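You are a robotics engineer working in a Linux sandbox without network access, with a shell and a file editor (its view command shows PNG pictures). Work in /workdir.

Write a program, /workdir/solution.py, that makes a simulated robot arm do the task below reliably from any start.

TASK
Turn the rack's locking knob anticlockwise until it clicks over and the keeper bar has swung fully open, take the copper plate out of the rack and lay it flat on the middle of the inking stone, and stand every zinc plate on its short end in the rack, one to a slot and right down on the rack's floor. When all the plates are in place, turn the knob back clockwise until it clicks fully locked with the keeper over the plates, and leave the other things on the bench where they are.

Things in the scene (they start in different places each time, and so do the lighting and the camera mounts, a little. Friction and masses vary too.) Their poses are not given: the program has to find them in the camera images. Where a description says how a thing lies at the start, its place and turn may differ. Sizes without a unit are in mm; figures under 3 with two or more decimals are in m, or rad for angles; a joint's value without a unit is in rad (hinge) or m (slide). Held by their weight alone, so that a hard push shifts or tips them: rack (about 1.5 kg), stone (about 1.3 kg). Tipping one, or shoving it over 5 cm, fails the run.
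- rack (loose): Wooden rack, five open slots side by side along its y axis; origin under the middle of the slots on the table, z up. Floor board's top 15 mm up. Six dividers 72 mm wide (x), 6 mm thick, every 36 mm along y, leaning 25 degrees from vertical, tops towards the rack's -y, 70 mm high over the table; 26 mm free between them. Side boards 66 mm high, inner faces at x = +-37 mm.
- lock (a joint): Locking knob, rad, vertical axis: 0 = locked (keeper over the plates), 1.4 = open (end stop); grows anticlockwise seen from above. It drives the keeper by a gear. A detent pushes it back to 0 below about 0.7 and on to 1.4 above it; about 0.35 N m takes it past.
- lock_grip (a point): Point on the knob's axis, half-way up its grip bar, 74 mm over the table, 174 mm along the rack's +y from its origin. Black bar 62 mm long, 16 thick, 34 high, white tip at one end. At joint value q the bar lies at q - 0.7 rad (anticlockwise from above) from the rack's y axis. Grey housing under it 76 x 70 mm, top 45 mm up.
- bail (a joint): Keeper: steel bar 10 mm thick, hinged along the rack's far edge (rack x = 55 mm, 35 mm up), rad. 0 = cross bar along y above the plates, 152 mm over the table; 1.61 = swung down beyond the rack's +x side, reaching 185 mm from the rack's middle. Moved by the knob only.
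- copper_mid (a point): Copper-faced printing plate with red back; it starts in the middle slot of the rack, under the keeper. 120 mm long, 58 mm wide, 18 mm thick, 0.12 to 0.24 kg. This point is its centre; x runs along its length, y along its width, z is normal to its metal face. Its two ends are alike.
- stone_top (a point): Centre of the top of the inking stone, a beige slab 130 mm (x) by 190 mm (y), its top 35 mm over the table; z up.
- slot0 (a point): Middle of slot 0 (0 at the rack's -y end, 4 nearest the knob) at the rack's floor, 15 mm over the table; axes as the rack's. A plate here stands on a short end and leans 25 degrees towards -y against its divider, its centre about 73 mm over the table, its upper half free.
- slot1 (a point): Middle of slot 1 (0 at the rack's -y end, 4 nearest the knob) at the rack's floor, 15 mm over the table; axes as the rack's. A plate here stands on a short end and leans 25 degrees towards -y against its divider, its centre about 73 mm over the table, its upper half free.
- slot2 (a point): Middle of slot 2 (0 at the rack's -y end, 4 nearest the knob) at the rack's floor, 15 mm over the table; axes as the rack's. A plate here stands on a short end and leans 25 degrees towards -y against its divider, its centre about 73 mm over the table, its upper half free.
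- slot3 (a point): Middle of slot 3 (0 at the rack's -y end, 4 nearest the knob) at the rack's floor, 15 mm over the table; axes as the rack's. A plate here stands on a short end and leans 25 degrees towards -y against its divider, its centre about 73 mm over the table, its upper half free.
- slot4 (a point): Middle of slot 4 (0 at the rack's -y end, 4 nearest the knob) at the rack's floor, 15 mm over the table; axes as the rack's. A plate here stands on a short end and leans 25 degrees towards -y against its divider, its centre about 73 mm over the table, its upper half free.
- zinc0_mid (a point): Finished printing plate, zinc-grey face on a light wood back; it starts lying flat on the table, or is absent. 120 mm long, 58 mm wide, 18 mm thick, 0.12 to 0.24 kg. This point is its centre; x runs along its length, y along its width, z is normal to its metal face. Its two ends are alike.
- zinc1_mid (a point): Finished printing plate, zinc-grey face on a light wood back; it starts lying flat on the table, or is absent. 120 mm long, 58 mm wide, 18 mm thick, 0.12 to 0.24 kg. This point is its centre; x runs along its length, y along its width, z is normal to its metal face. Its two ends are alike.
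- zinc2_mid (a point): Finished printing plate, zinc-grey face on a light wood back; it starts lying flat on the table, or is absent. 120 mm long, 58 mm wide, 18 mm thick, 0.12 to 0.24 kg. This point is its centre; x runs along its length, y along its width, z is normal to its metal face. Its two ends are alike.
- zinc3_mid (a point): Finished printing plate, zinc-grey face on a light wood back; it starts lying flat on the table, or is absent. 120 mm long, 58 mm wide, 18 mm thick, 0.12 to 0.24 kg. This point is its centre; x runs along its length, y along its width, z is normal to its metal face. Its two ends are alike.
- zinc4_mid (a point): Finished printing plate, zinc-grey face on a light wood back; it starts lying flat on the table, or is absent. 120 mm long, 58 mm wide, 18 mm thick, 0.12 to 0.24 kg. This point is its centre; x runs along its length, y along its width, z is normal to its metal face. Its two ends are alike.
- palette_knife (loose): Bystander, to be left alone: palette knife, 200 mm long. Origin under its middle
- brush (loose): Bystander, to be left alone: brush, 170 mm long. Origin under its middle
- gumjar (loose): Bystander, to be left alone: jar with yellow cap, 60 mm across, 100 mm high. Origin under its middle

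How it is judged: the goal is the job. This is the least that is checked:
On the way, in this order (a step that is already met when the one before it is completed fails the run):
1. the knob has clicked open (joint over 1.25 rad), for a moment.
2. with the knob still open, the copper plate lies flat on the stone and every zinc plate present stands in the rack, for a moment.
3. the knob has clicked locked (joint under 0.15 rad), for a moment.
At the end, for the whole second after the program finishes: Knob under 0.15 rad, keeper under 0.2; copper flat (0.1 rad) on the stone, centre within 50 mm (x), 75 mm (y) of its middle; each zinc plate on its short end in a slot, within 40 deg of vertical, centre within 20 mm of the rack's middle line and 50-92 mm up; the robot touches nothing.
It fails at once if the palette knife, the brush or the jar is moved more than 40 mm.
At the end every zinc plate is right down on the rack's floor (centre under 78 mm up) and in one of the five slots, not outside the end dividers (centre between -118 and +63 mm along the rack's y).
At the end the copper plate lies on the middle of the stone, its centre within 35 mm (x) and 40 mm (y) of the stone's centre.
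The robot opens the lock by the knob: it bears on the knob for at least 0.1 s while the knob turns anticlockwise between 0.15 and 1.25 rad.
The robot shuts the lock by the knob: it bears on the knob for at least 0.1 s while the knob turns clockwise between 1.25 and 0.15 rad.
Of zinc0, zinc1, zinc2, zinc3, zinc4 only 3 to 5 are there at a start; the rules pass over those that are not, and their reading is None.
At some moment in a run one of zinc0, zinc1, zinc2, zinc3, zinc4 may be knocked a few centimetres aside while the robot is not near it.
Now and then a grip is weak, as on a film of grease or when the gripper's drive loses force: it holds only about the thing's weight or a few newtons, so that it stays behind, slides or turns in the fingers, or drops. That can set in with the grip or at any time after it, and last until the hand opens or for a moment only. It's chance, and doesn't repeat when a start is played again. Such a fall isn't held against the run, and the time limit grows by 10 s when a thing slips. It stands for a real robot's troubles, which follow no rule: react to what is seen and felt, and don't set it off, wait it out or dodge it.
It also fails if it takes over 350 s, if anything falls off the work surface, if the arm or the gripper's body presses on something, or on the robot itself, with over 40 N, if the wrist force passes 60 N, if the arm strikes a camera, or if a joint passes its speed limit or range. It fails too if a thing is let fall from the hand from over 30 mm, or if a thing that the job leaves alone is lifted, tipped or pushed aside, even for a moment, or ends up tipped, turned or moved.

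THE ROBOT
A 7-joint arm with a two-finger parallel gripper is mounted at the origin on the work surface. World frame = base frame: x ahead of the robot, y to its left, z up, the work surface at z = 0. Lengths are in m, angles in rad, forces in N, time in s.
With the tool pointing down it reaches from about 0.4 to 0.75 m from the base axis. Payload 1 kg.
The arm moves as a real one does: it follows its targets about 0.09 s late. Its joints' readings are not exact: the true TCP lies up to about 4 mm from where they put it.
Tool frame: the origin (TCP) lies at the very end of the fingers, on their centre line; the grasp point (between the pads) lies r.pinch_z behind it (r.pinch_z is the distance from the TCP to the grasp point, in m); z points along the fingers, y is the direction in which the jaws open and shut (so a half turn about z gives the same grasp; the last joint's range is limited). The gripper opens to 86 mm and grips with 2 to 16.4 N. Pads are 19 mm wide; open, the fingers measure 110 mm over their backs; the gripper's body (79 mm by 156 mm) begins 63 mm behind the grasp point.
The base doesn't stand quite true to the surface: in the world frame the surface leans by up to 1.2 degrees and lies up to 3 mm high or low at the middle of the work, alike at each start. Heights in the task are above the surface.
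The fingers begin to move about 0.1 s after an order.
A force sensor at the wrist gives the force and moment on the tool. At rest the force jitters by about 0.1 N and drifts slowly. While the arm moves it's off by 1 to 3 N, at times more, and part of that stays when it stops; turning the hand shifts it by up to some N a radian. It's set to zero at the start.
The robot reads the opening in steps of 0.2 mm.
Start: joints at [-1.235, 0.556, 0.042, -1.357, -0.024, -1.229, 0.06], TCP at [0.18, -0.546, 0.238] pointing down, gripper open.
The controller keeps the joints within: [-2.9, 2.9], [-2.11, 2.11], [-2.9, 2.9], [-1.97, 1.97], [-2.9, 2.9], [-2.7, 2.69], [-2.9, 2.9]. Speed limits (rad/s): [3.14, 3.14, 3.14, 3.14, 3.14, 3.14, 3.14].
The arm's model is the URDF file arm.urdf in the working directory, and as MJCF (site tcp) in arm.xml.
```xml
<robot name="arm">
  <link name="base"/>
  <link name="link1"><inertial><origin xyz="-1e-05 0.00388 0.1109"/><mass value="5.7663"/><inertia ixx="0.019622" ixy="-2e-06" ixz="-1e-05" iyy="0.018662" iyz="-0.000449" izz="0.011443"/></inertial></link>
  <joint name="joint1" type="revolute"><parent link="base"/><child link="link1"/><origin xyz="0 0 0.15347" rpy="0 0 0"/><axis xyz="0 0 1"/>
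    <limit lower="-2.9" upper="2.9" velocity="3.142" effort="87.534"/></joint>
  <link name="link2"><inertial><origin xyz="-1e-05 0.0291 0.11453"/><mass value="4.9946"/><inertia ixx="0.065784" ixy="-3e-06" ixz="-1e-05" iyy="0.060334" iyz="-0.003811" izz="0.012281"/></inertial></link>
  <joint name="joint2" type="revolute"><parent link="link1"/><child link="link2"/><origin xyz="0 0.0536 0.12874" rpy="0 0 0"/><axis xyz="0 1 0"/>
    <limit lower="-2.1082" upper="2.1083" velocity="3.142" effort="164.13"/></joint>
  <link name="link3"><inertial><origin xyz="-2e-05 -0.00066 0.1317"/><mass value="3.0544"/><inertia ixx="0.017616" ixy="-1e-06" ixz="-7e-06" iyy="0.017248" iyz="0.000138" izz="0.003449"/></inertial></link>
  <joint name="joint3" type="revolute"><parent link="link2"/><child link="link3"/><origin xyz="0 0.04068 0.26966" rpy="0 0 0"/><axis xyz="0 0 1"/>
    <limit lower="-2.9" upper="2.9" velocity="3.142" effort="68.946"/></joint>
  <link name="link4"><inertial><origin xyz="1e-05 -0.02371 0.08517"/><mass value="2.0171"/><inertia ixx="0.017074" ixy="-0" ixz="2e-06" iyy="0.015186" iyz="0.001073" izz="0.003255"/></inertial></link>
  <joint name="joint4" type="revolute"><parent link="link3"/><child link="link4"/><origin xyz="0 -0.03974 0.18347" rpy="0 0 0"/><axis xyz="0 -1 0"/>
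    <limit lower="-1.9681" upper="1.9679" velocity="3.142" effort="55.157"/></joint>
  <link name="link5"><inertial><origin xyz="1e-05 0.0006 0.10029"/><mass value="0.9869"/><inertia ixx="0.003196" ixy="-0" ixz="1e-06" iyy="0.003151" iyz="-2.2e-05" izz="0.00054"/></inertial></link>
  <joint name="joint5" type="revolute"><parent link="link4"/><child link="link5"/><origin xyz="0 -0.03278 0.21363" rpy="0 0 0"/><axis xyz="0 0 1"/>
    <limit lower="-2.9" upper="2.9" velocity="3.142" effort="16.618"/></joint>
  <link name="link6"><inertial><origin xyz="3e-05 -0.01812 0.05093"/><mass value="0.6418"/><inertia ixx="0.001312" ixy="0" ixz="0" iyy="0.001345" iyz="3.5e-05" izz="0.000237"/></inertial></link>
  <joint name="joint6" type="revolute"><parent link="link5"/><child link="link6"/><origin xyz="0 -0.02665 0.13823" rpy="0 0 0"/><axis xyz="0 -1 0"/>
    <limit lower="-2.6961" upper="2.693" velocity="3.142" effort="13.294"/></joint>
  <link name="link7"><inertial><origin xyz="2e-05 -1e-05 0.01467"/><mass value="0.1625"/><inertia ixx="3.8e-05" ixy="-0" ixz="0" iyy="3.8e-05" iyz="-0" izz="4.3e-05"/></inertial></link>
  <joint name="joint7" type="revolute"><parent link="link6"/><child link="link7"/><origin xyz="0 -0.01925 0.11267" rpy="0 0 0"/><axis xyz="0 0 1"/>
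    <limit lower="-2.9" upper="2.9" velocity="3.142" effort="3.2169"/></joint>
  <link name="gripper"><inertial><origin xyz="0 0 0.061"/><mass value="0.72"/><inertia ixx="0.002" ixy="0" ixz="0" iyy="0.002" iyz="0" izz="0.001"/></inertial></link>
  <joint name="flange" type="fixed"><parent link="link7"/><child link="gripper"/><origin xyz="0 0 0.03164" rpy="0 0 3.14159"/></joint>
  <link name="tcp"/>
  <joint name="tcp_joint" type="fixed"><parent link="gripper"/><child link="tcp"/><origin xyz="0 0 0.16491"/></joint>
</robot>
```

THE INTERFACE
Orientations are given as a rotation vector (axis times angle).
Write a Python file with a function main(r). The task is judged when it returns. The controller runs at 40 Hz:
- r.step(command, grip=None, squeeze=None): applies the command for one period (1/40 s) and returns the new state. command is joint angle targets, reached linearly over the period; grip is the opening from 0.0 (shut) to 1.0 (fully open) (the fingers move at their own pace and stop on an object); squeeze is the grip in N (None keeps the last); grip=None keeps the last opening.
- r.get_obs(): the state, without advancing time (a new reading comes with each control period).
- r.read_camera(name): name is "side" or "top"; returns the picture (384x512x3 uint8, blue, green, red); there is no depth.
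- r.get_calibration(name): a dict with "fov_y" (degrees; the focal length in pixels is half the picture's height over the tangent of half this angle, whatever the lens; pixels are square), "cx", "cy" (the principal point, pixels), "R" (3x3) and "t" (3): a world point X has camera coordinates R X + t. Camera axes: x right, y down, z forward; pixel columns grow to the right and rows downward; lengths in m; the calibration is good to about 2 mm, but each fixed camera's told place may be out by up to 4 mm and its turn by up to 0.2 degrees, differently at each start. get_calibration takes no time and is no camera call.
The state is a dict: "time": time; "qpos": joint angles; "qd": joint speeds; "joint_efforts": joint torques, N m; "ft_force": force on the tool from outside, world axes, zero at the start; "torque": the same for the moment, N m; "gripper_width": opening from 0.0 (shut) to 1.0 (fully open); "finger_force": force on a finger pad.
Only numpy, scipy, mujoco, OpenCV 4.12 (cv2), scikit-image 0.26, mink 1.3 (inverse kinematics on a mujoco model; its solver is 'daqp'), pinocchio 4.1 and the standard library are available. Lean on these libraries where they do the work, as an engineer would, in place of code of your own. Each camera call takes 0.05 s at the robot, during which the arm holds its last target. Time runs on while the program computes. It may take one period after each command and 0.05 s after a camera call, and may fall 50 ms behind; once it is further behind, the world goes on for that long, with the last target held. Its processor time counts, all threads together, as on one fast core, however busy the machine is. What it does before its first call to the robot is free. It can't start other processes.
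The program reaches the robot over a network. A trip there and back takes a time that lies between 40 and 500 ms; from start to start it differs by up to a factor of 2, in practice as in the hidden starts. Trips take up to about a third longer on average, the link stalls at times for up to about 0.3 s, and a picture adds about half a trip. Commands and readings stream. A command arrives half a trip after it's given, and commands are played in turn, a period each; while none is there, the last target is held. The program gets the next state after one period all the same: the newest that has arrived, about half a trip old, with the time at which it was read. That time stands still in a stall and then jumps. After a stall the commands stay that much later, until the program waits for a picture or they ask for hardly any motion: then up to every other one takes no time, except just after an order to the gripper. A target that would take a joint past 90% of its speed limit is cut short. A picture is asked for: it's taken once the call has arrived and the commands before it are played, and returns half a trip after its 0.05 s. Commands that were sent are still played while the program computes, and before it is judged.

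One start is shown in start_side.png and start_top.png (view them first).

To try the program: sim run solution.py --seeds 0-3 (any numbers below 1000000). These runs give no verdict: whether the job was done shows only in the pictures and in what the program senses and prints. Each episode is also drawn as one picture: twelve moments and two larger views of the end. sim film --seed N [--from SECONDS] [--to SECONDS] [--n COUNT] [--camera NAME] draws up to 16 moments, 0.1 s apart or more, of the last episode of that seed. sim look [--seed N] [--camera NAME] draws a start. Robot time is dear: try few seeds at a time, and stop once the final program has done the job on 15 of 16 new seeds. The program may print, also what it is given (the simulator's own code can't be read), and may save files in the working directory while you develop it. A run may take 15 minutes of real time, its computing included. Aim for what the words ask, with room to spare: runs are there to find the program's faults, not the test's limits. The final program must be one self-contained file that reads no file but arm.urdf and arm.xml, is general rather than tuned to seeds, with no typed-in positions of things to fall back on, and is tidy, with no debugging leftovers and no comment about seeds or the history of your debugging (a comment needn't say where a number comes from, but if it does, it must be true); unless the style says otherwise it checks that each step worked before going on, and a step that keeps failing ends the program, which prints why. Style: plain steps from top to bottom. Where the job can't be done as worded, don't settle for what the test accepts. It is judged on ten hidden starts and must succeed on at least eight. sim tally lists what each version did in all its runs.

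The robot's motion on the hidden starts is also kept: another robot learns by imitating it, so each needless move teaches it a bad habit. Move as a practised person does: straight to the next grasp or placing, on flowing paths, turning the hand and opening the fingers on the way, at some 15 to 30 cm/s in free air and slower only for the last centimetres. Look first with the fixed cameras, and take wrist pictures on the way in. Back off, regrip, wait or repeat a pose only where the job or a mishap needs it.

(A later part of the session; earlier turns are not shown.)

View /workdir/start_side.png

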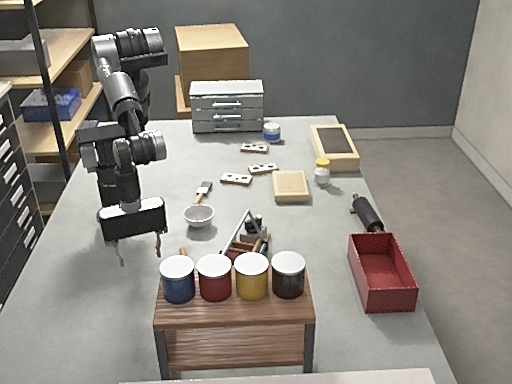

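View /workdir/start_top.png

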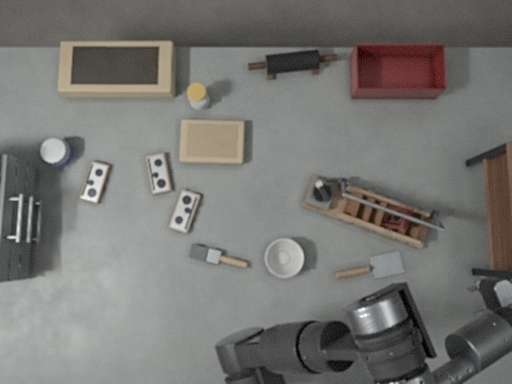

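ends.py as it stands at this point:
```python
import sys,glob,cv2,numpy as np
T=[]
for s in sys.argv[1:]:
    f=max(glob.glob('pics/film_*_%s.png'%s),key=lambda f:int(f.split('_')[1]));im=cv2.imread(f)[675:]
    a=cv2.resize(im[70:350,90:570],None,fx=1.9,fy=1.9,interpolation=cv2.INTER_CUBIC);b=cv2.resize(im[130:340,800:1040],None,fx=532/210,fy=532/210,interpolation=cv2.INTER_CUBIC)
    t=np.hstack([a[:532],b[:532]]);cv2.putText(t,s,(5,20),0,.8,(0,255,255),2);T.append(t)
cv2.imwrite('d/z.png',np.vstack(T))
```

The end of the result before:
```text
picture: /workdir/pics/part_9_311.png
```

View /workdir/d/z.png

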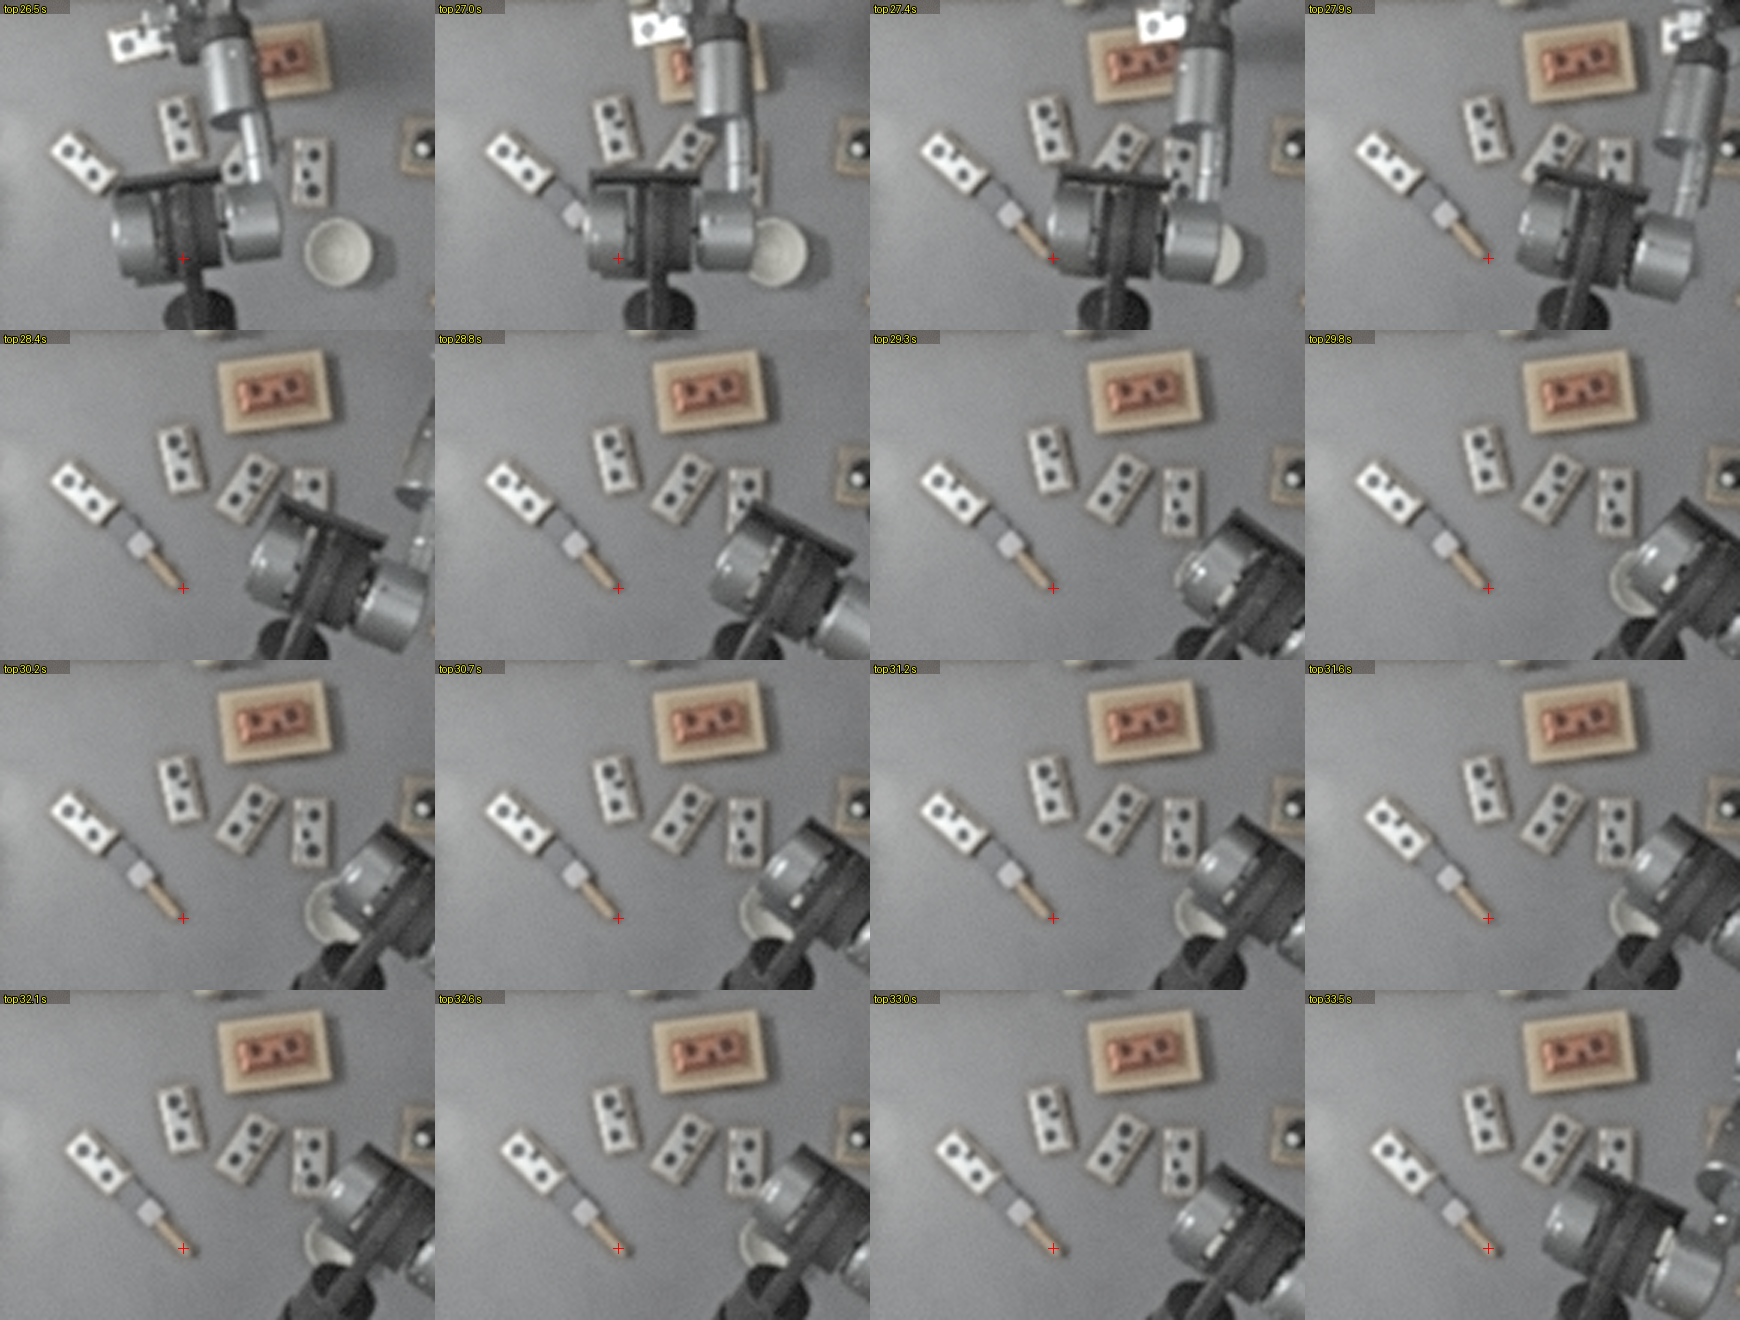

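```bash
cd /workdir && sim run solution.py --seeds 312-315 | grep -v drawn; python ends.py 312 313 314 315; sim tally | tail -1; md5sum solution.py
```

View /workdir/d/z.png

```text
seed 312: ran (59.59 s, 1.34 s of it while the program computed)
  peaks (forces smoothed over 0.04 s; joint_speed as a share of its limit): {'wrist_N': 16.02, 'joint_speed': 0.45}
  printed:
    Done: the copper plate is on the stone and 4 zinc plates are locked in the rack.
seed 313: ran (78.26 s, 1.78 s of it while the program computed)
  peaks (forces smoothed over 0.04 s; joint_speed as a share of its limit): {'wrist_N': 41.79, 'joint_speed': 0.45}
  printed:
    The fingers missed a plate.
    Done: the copper plate is on the stone and 5 zinc plates are locked in the rack.
seed 314: ran (64.5 s, 1.28 s of it while the program computed)
  peaks (forces smoothed over 0.04 s; joint_speed as a share of its limit): {'wrist_N': 20.45, 'joint_speed': 0.45}
  printed:
    Done: the copper plate is on the stone and 4 zinc plates are locked in the rack.
seed 315: ran (54.45 s, 0.98 s of it while the program computed)
  peaks (forces smoothed over 0.04 s; joint_speed as a share of its limit): {'wrist_N': 19.47, 'joint_speed': 0.45}
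  printed:
    Done: the copper plate is on the stone and 3 zinc plates are locked in the rack.
4 run
version 13, solution.py as it stands: 16 runs, on seeds 300-315; peak wrist force 42 N, highest fall 0 mm, largest shift of a thing to be left alone 31 mm
611a5edd62ae051aae5788833f4ca4a6  solution.py
```

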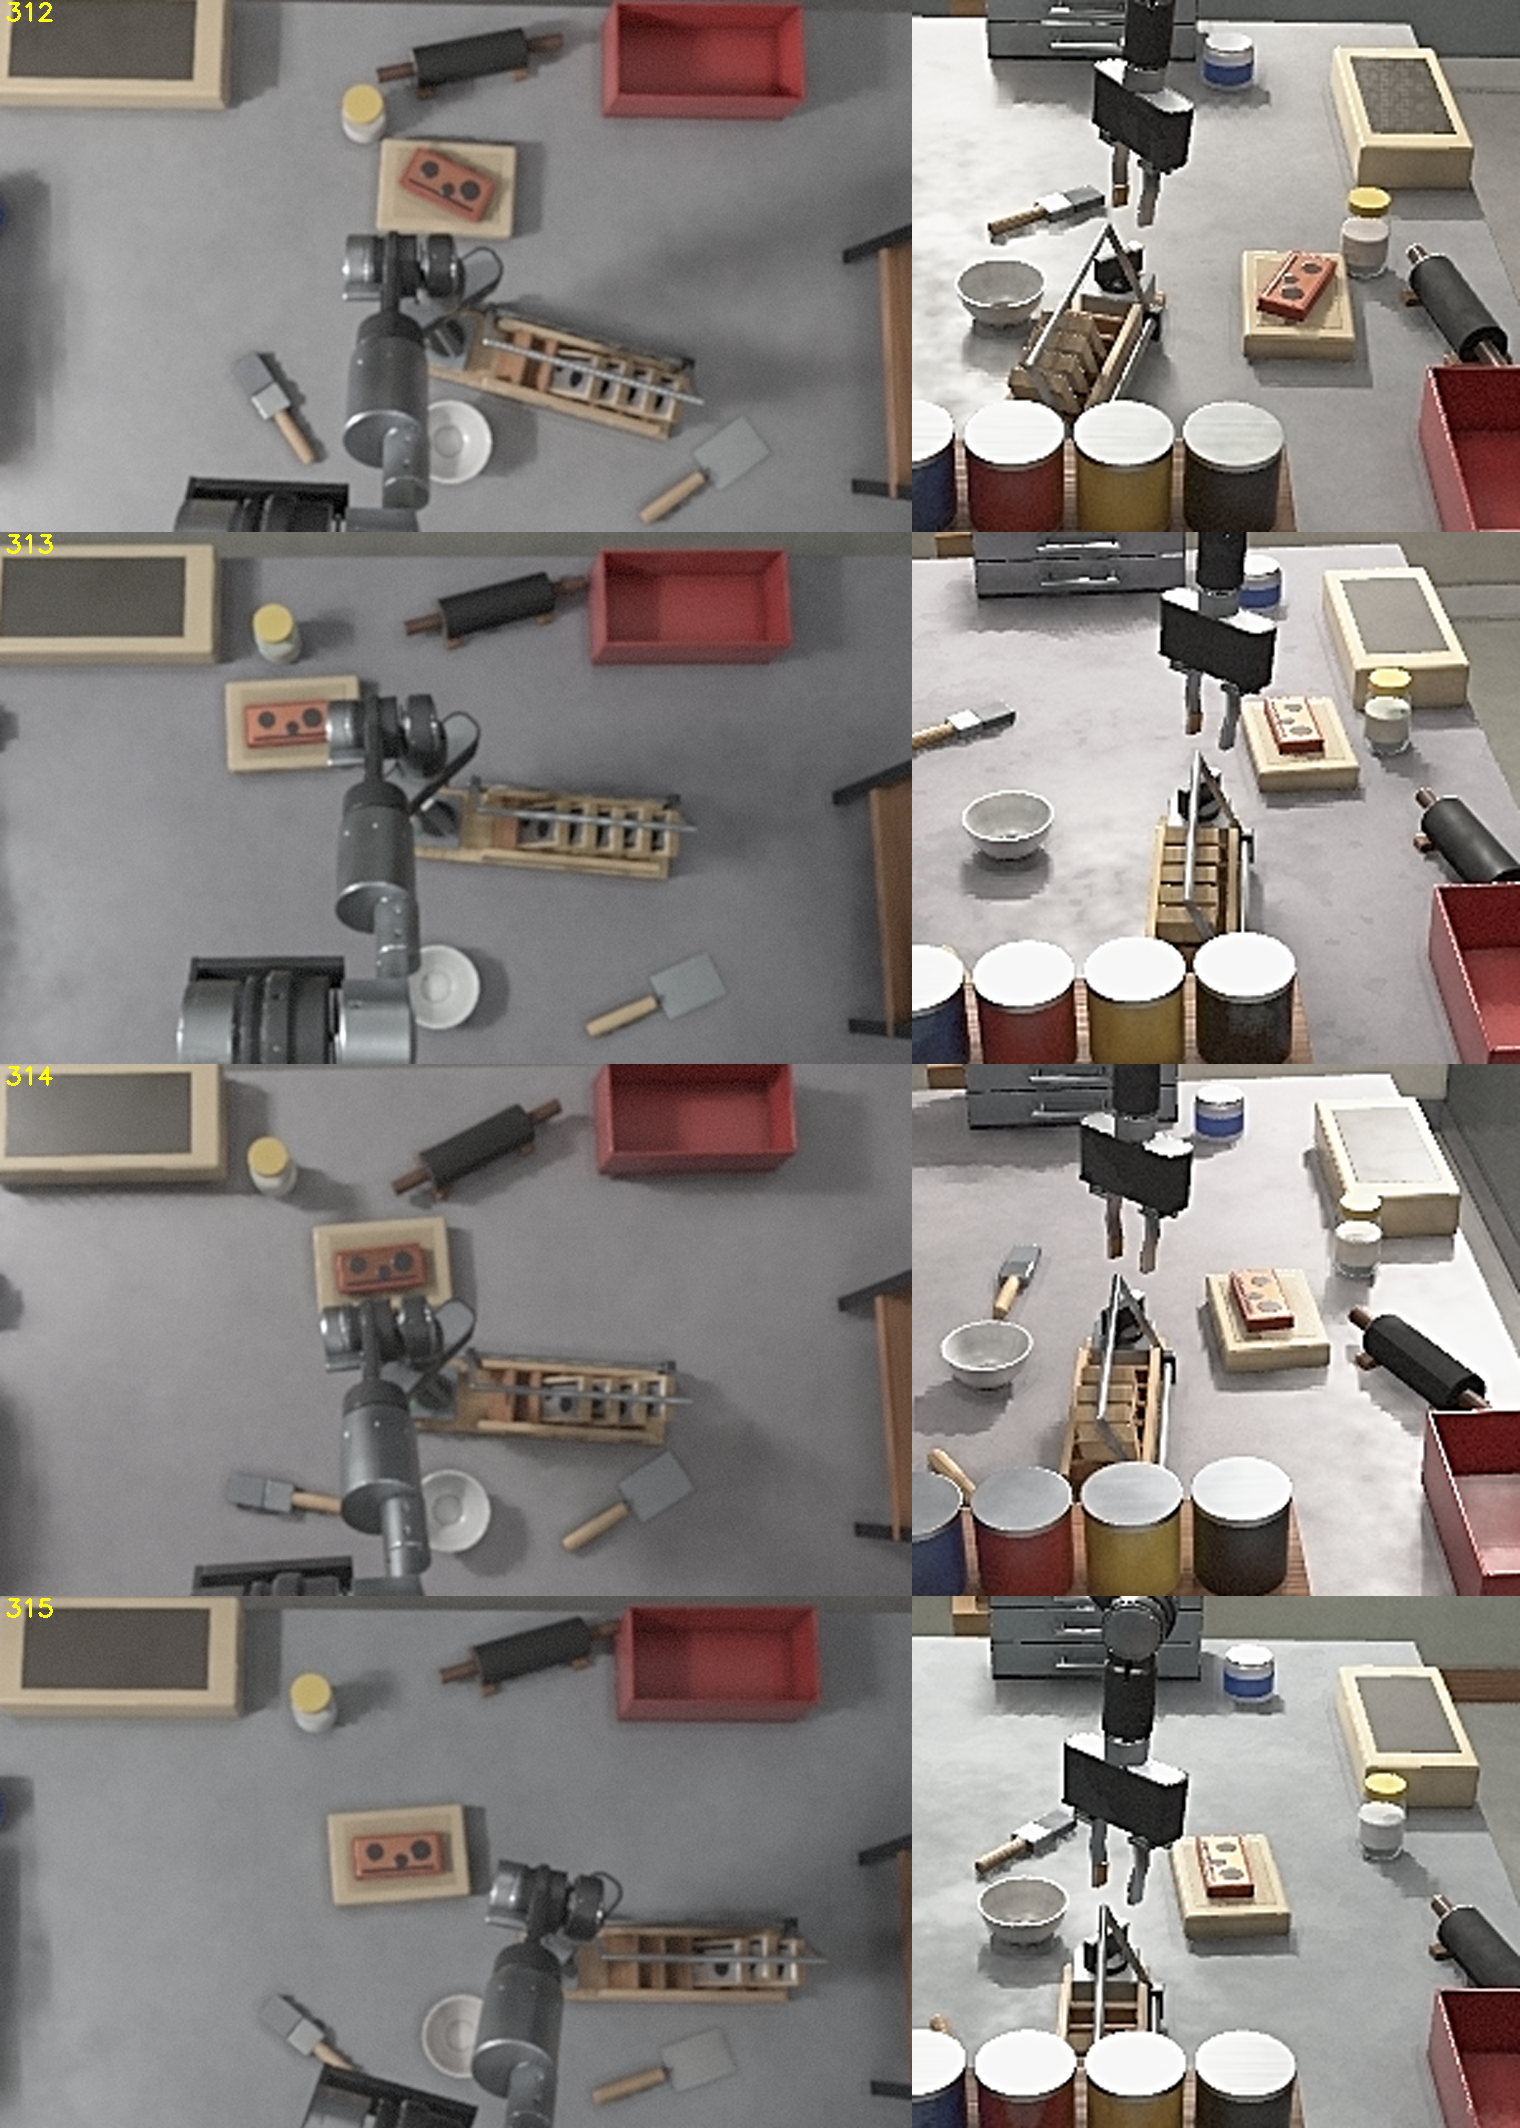

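```bash
cd /workdir && python - <<'E'
import subprocess,cv2,numpy as np
def film(*a):return cv2.imread(subprocess.run(['sim','film',*map(str,a)],capture_output=True,text=True).stdout.split()[-1])
T=[]
for s in (308,309,310,312,313,314,315):
    im=film('--seed',s,'--n',2,'--camera','top').astype(np.float32);d=np.clip(128+3*(im[:,600:]-im[:,:600]),0,255).astype(np.uint8)[60:400]
    cv2.putText(d,str(s),(5,20),0,.7,(0,255,255),2);T.append(d)
T+=[T[0]*0]*2
cv2.imwrite('d/z.png',np.vstack([np.hstack(T[i:i+3]) for i in range(0,9,3)]))
cv2.imwrite('d/z2.png',film('--seed',313,'--from',10,'--to',70,'--n',16,'--camera','top'))
E
```

View /workdir/d/z.png

View /workdir/d/z2.png

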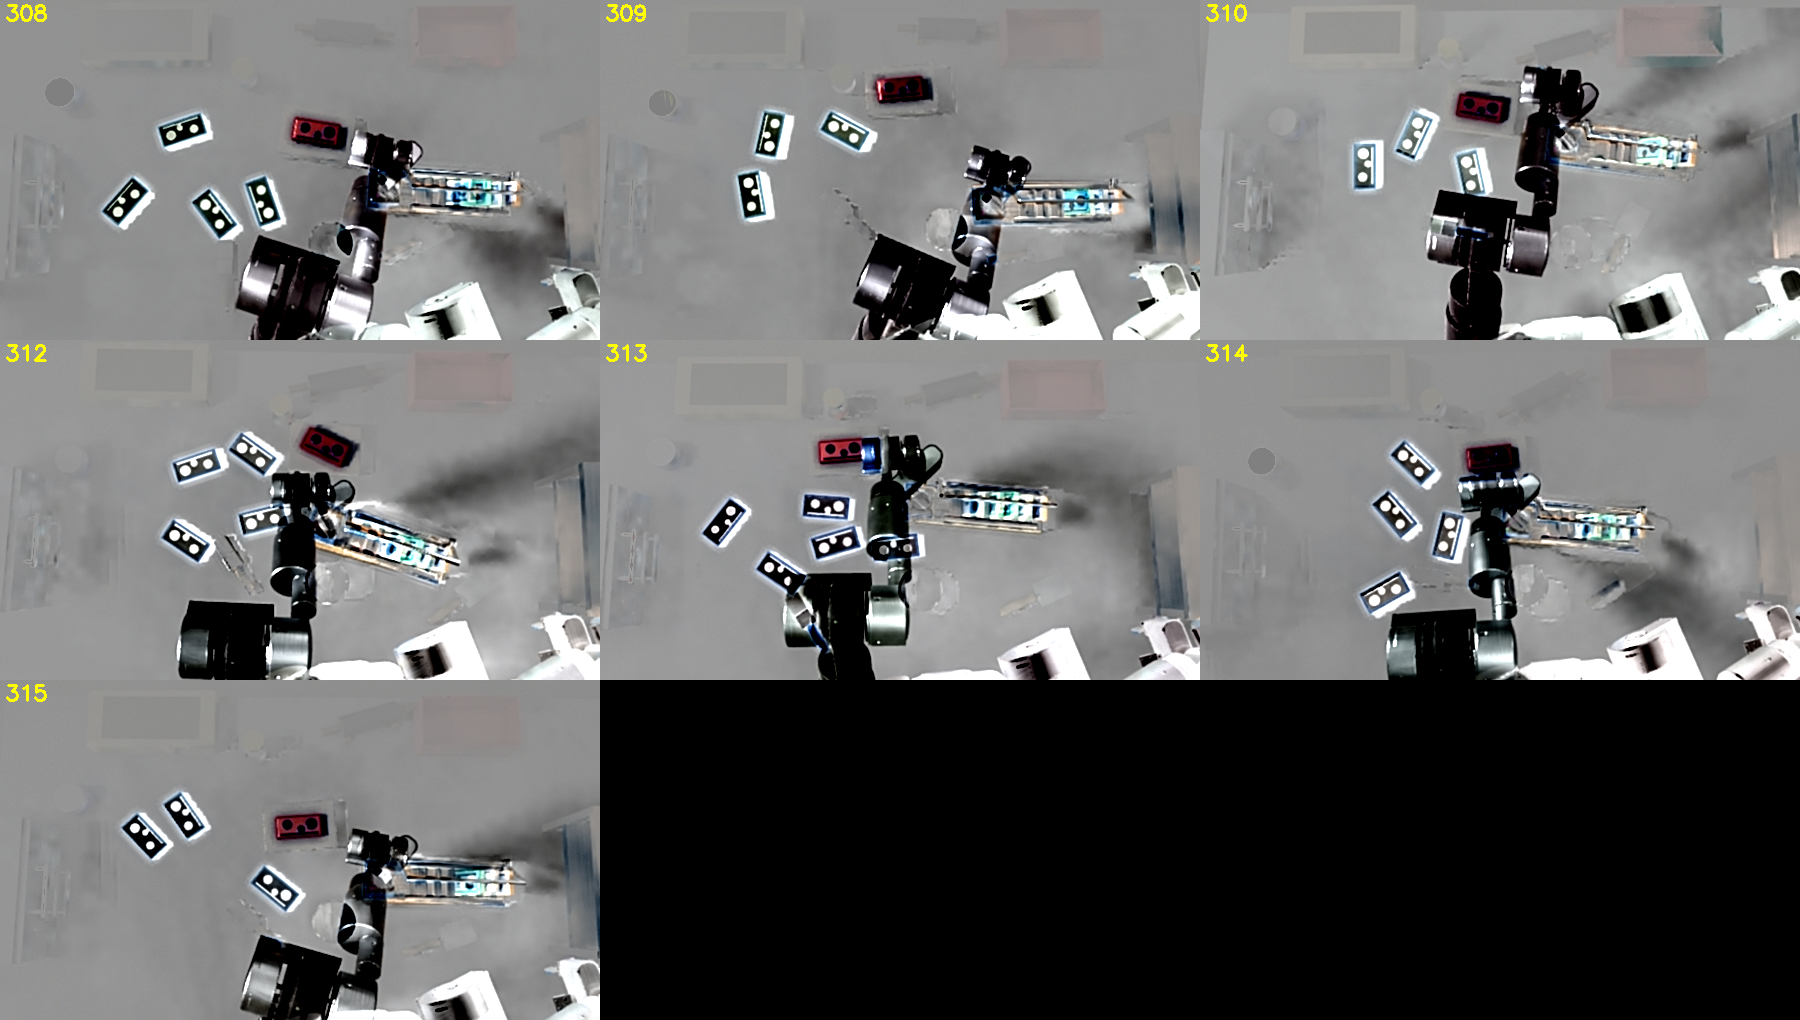

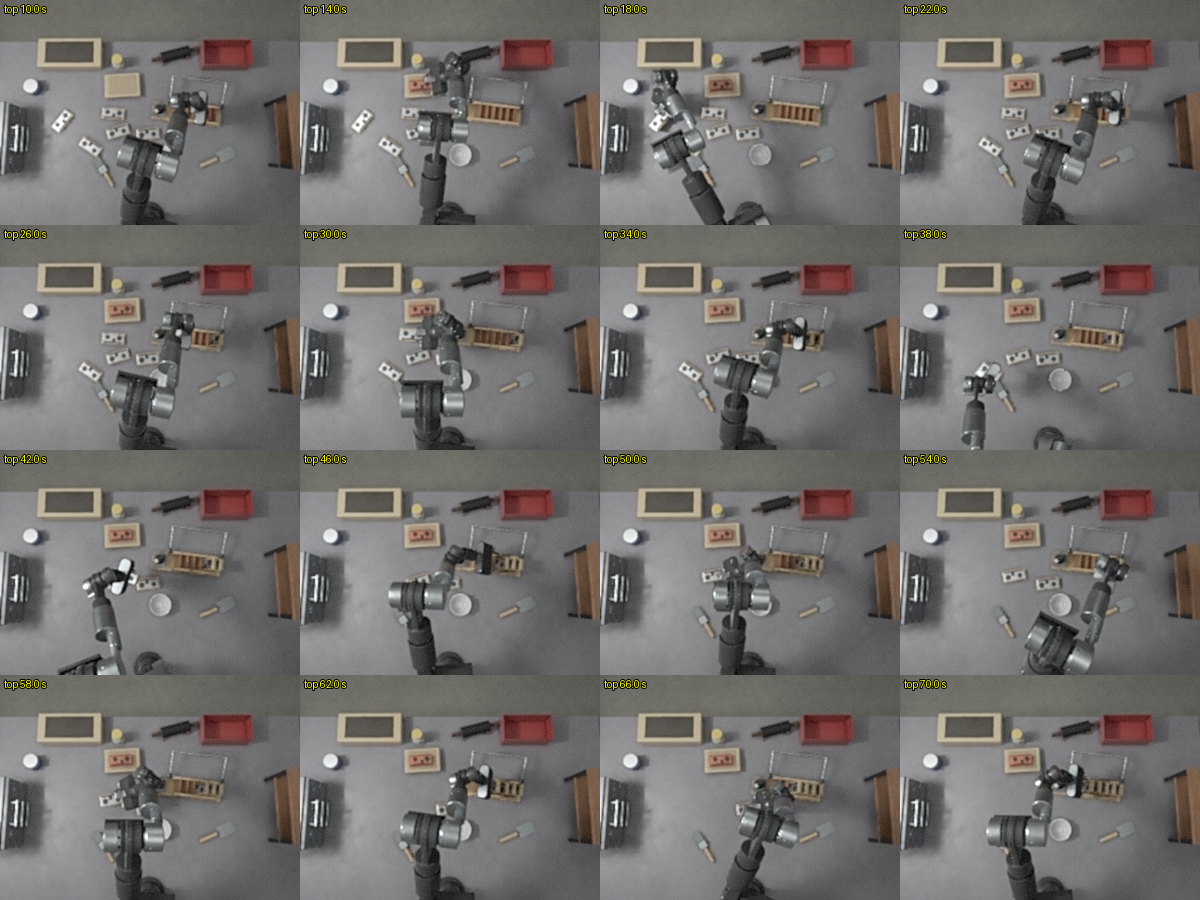

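```bash
cd /workdir && python - <<'E'
import subprocess,cv2,numpy as np
def film(*a):return cv2.imread(subprocess.run(['sim','film',*map(str,a)],capture_output=True,text=True).stdout.split()[-1])
T=[]
for s,t,(x,y) in ((310,44,(256,288)),(312,59,(240,283)),(313,66,(212,340))):
    im=film('--seed',s,'--from',0,'--to',t,'--n',2,'--camera','top');a,b=(im[y-50:y+50,o+x-55:o+x+55] for o in (0,600))
    w=lambda i:(np.log(i[...,2]+8.)-np.log(i[...,0]+8.)).astype(np.float32)
    c=[]
    for i in (a,b):
        m=(w(i)>.25).astype(np.uint8);n,l,st,ce=cv2.connectedComponentsWithStats(m);k=1+np.argmax(st[1:,4]);c.append(ce[k])
    print(s,'handle shift px',(c[1]-c[0]).round(2))
    T.append(cv2.resize(np.hstack([a,b]),None,fx=3,fy=3,interpolation=cv2.INTER_CUBIC))
cv2.imwrite('d/z.png',np.vstack(T))
im=film('--seed',313,'--from',43,'--to',54,'--n',16,'--camera','top');cv2.imwrite('d/z2.png',im)
E
```

View /workdir/d/z.png

View /workdir/d/z2.png

```text
Traceback (most recent call last):
  File "<stdin>", line 9, in <module>
ValueError: attempt to get argmax of an empty sequence
```

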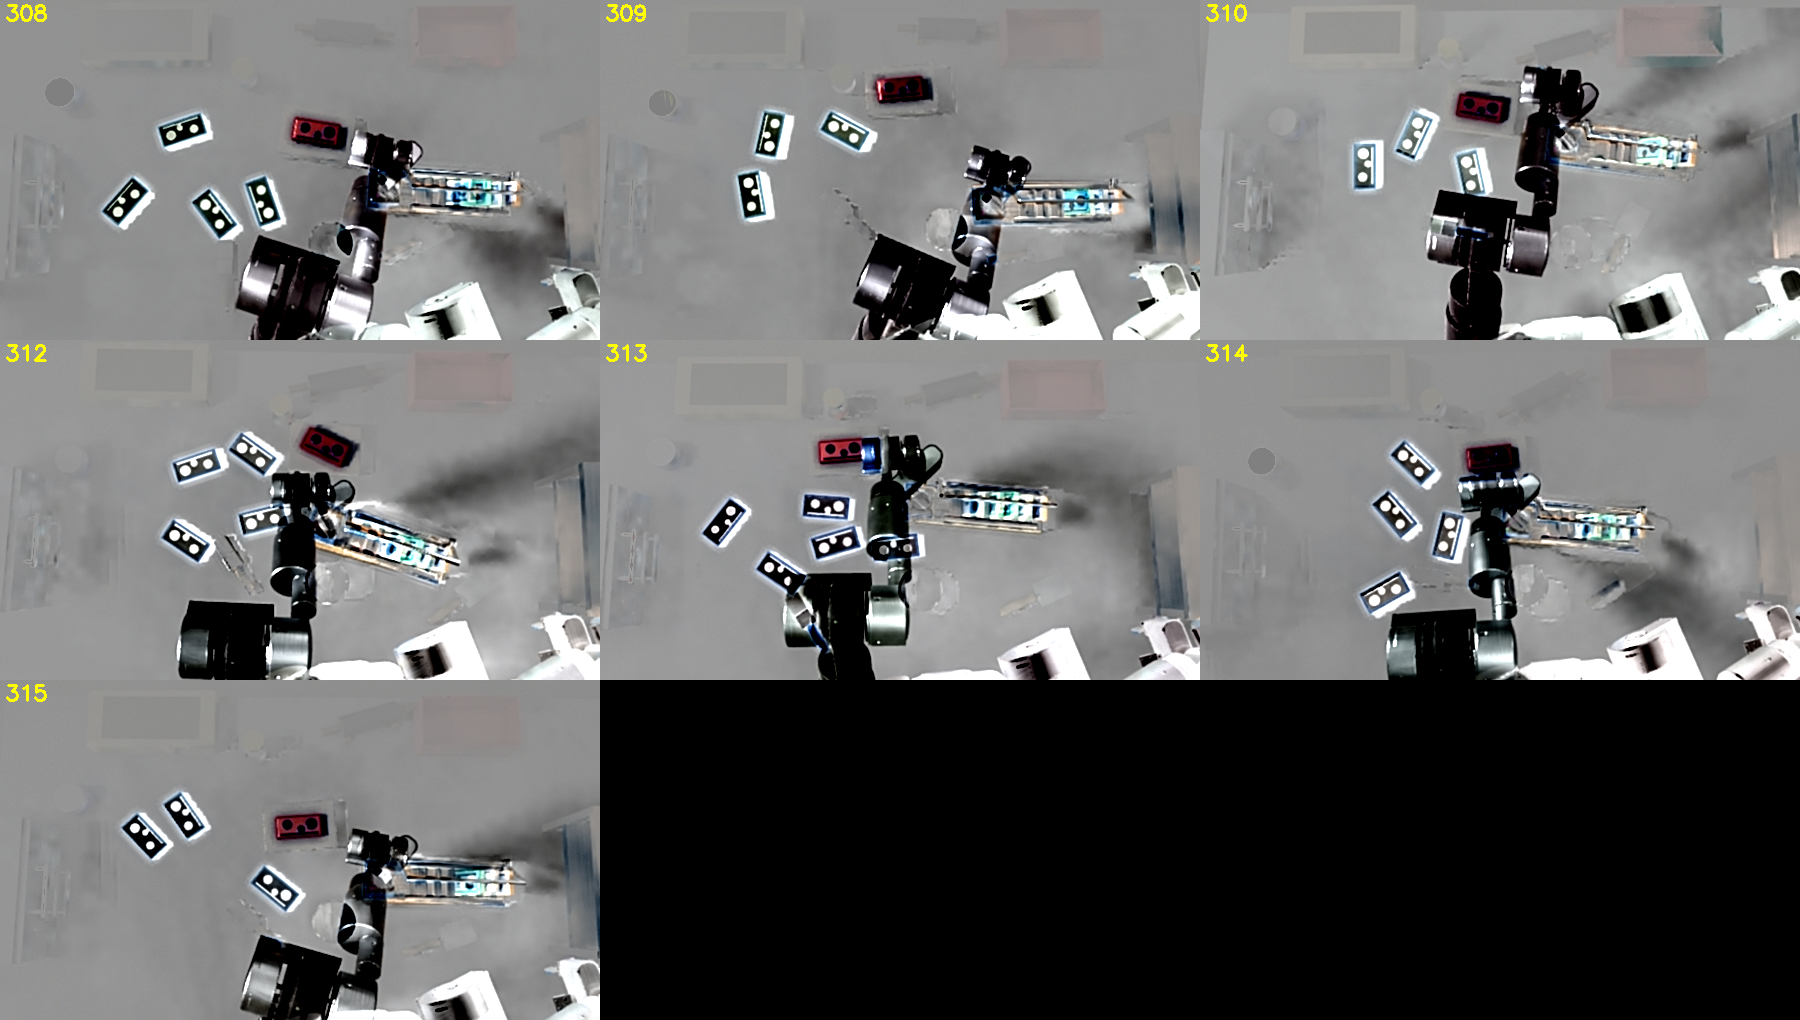

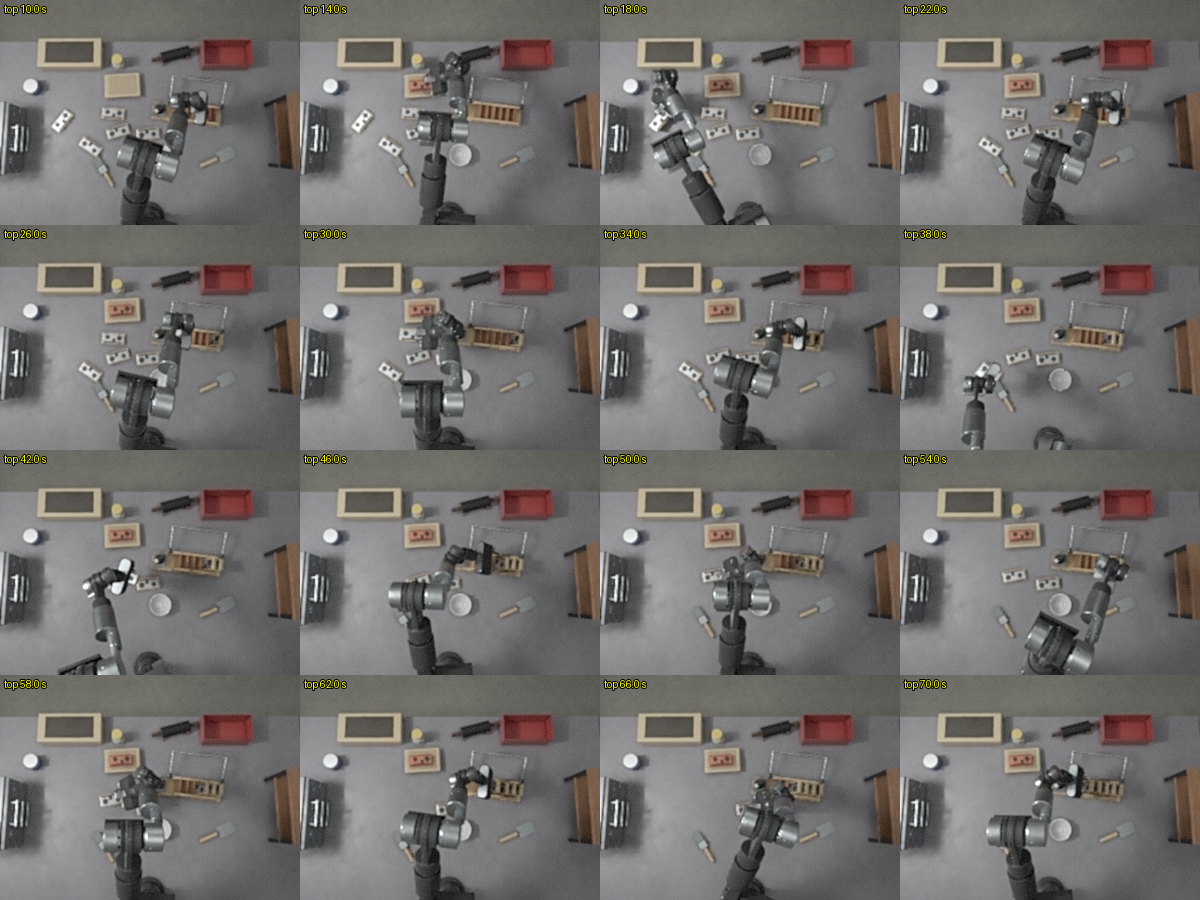

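```bash
cd /workdir && python - <<'E'
import subprocess,cv2,numpy as np
def film(*a):return cv2.imread(subprocess.run(['sim','film',*map(str,a)],capture_output=True,text=True).stdout.split()[-1])
T=[]
for s in (310,312,313):
    im=film('--seed',s,'--from',3.5,'--n',2,'--camera','side');a,b=(im[160:270,o+180:o+330] for o in (0,600))
    d=np.clip(128+3*(b.astype(float)-a),0,255).astype(np.uint8)
    T.append(cv2.resize(np.hstack([a,b,d]),None,fx=3,fy=3,interpolation=cv2.INTER_CUBIC))
cv2.imwrite('d/z.png',np.vstack(T))
cv2.imwrite('d/z2.png',film('--seed',313,'--from',43,'--to',54,'--n',16,'--camera','top'))
E
```

View /workdir/d/z.png

View /workdir/d/z2.png

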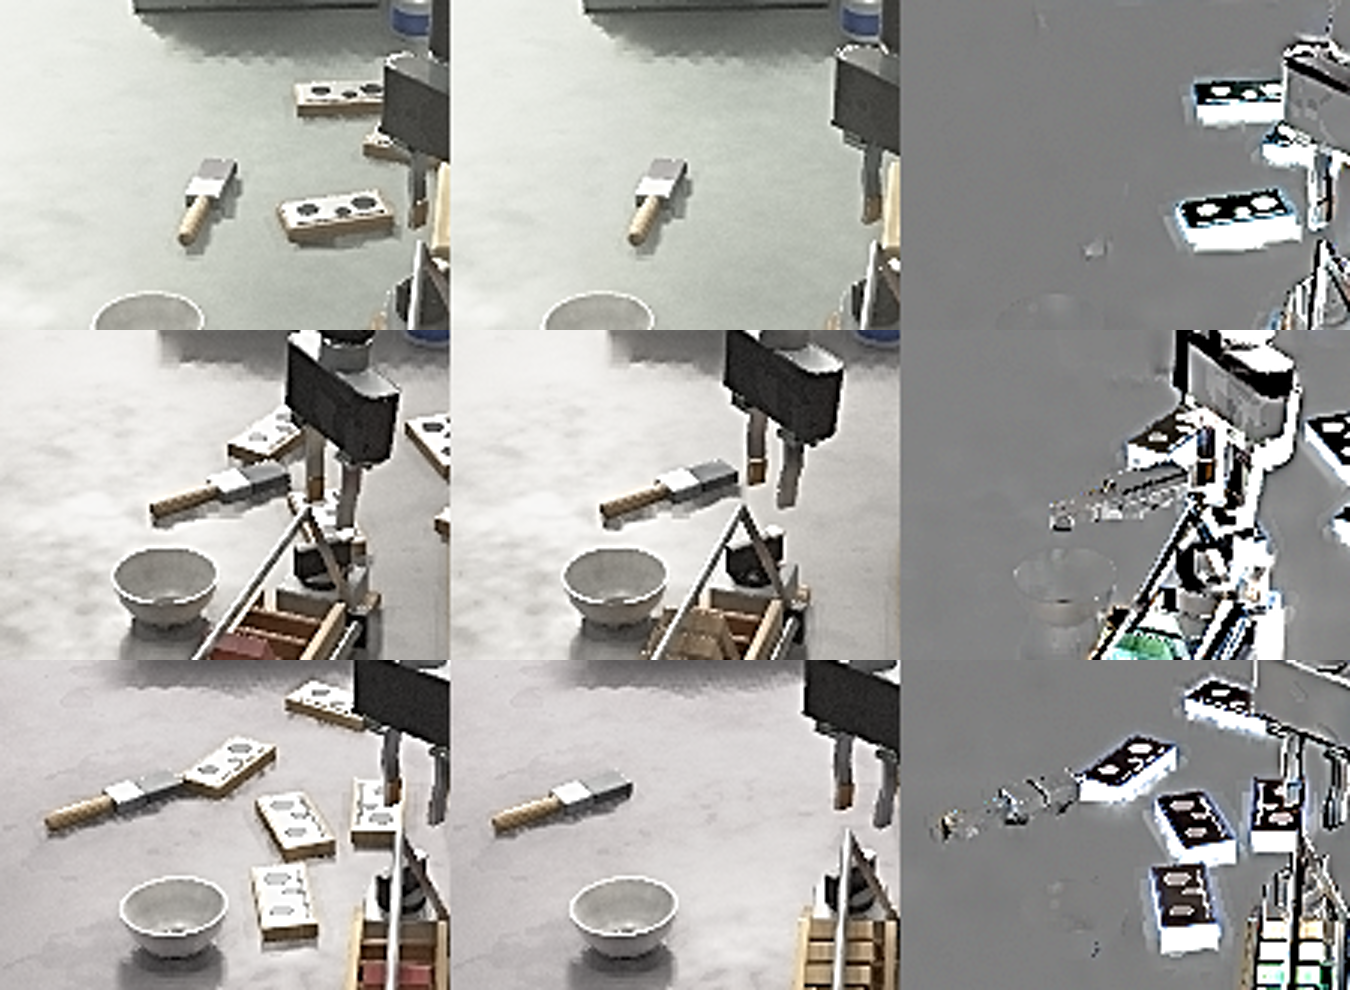

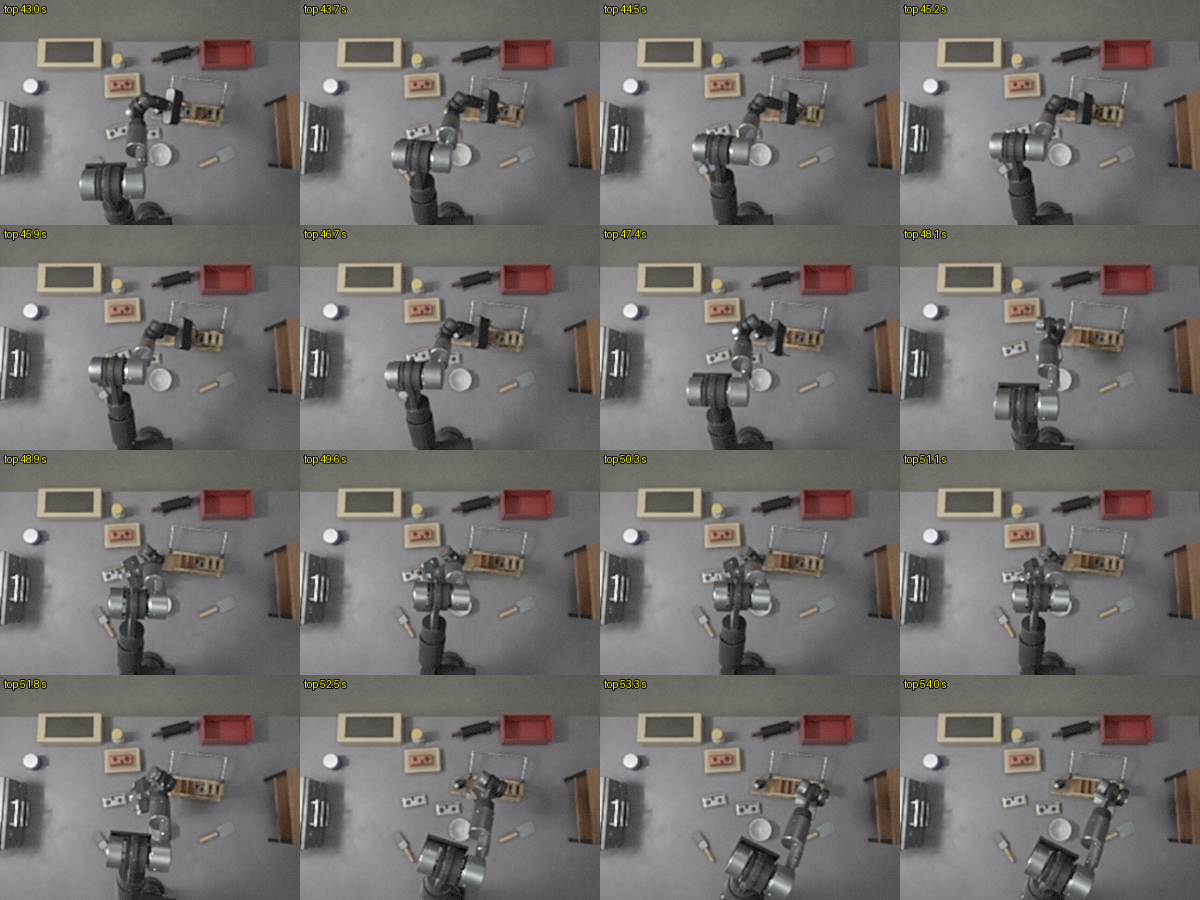

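```bash
cd /workdir && python - <<'E'
import subprocess,cv2,numpy as np
def film(*a):return cv2.imread(subprocess.run(['sim','film',*map(str,a)],capture_output=True,text=True).stdout.split()[-1])
for s,box,ts in ((312,(228,208,272,226),(14,19,24,29,34,39,44,49,58)),(313,(192,196,236,220),(14,24,34,38,42,46,54,77))):
    x0,y0,x1,y1=box;out=[]
    for t in ts:
        im=cv2.cvtColor(film('--seed',s,'--from',3.5,'--to',t,'--n',2,'--camera','side'),cv2.COLOR_BGR2GRAY).astype(np.float32)
        a=im[y0:y1,x0:x1];b=im[y0-4:y1+4,600+x0-4:600+x1+4]
        try:
            c,w=cv2.findTransformECC(a,b,np.array([[1,0,4],[0,1,4]],np.float32),cv2.MOTION_TRANSLATION,(3,50,1e-5),None,1);out.append('%d:%s(%.2f)'%(t,(w[:,2]-4).round(1),c))
        except cv2.error:out.append('%d:-'%t)
    print(s,*out)
cv2.imwrite('d/z2.png',film('--seed',312,'--from',13,'--to',52,'--n',16,'--camera','top'))
E
```

View /workdir/d/z2.png

```text
312 14:[0. 0.](0.96) 19:[-0.3  0.1](0.96) 24:[-0.9  0.7](0.36) 29:[-0.1 -0.1](0.97) 34:[-0.2 -0.1](0.86) 39:[-0.2 -0.1](0.97) 44:[-0.2 -0.2](0.98) 49:[-0.2 -0.2](0.98) 58:[-0.1 -0.1](0.98)
313 14:[-0.  0.](0.99) 24:[-0.  0.](0.99) 34:[-0. -0.](0.99) 38:[0. 0.](0.96) 42:[-0.6  0.3](0.95) 46:[-0.7  0.3](0.97) 54:[-0.7  0.3](0.96) 77:[-0.6  0.3](0.97)
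```

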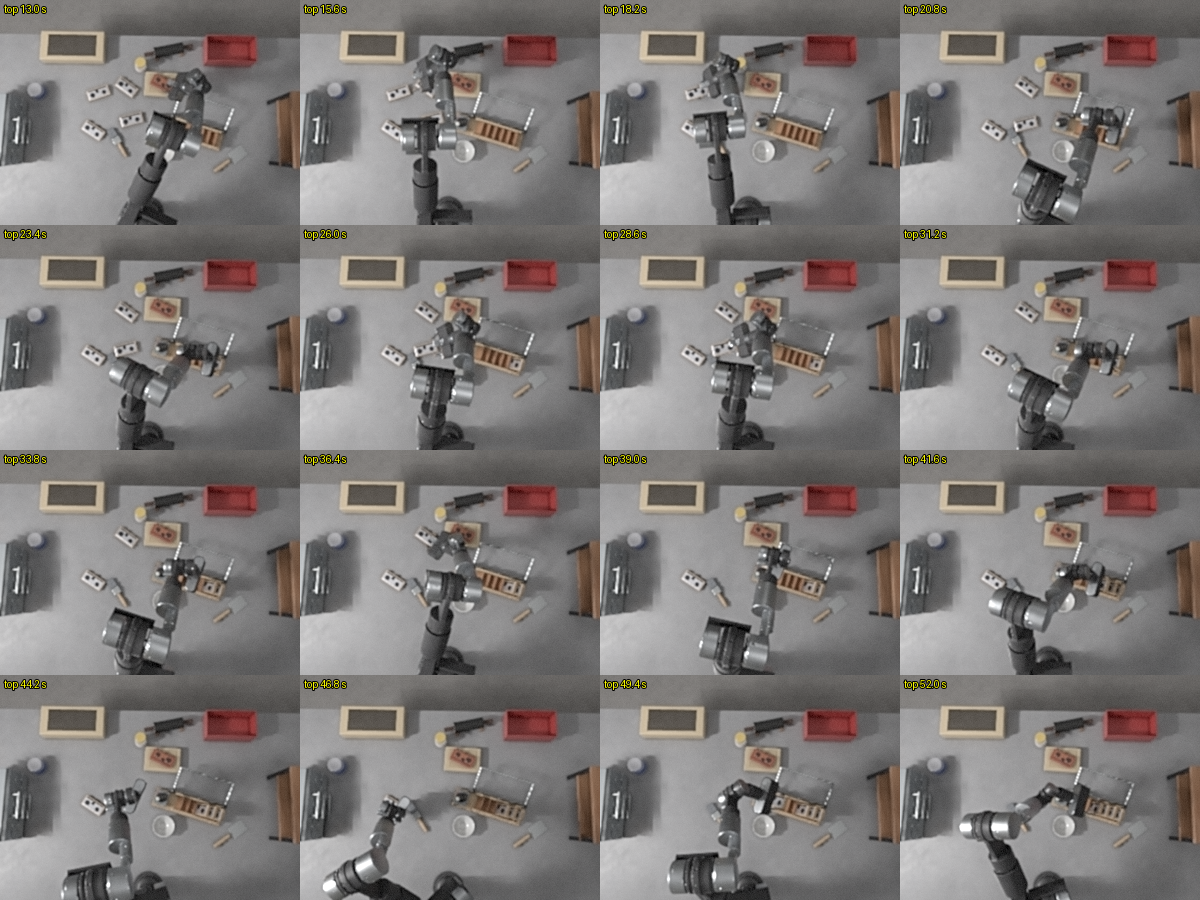

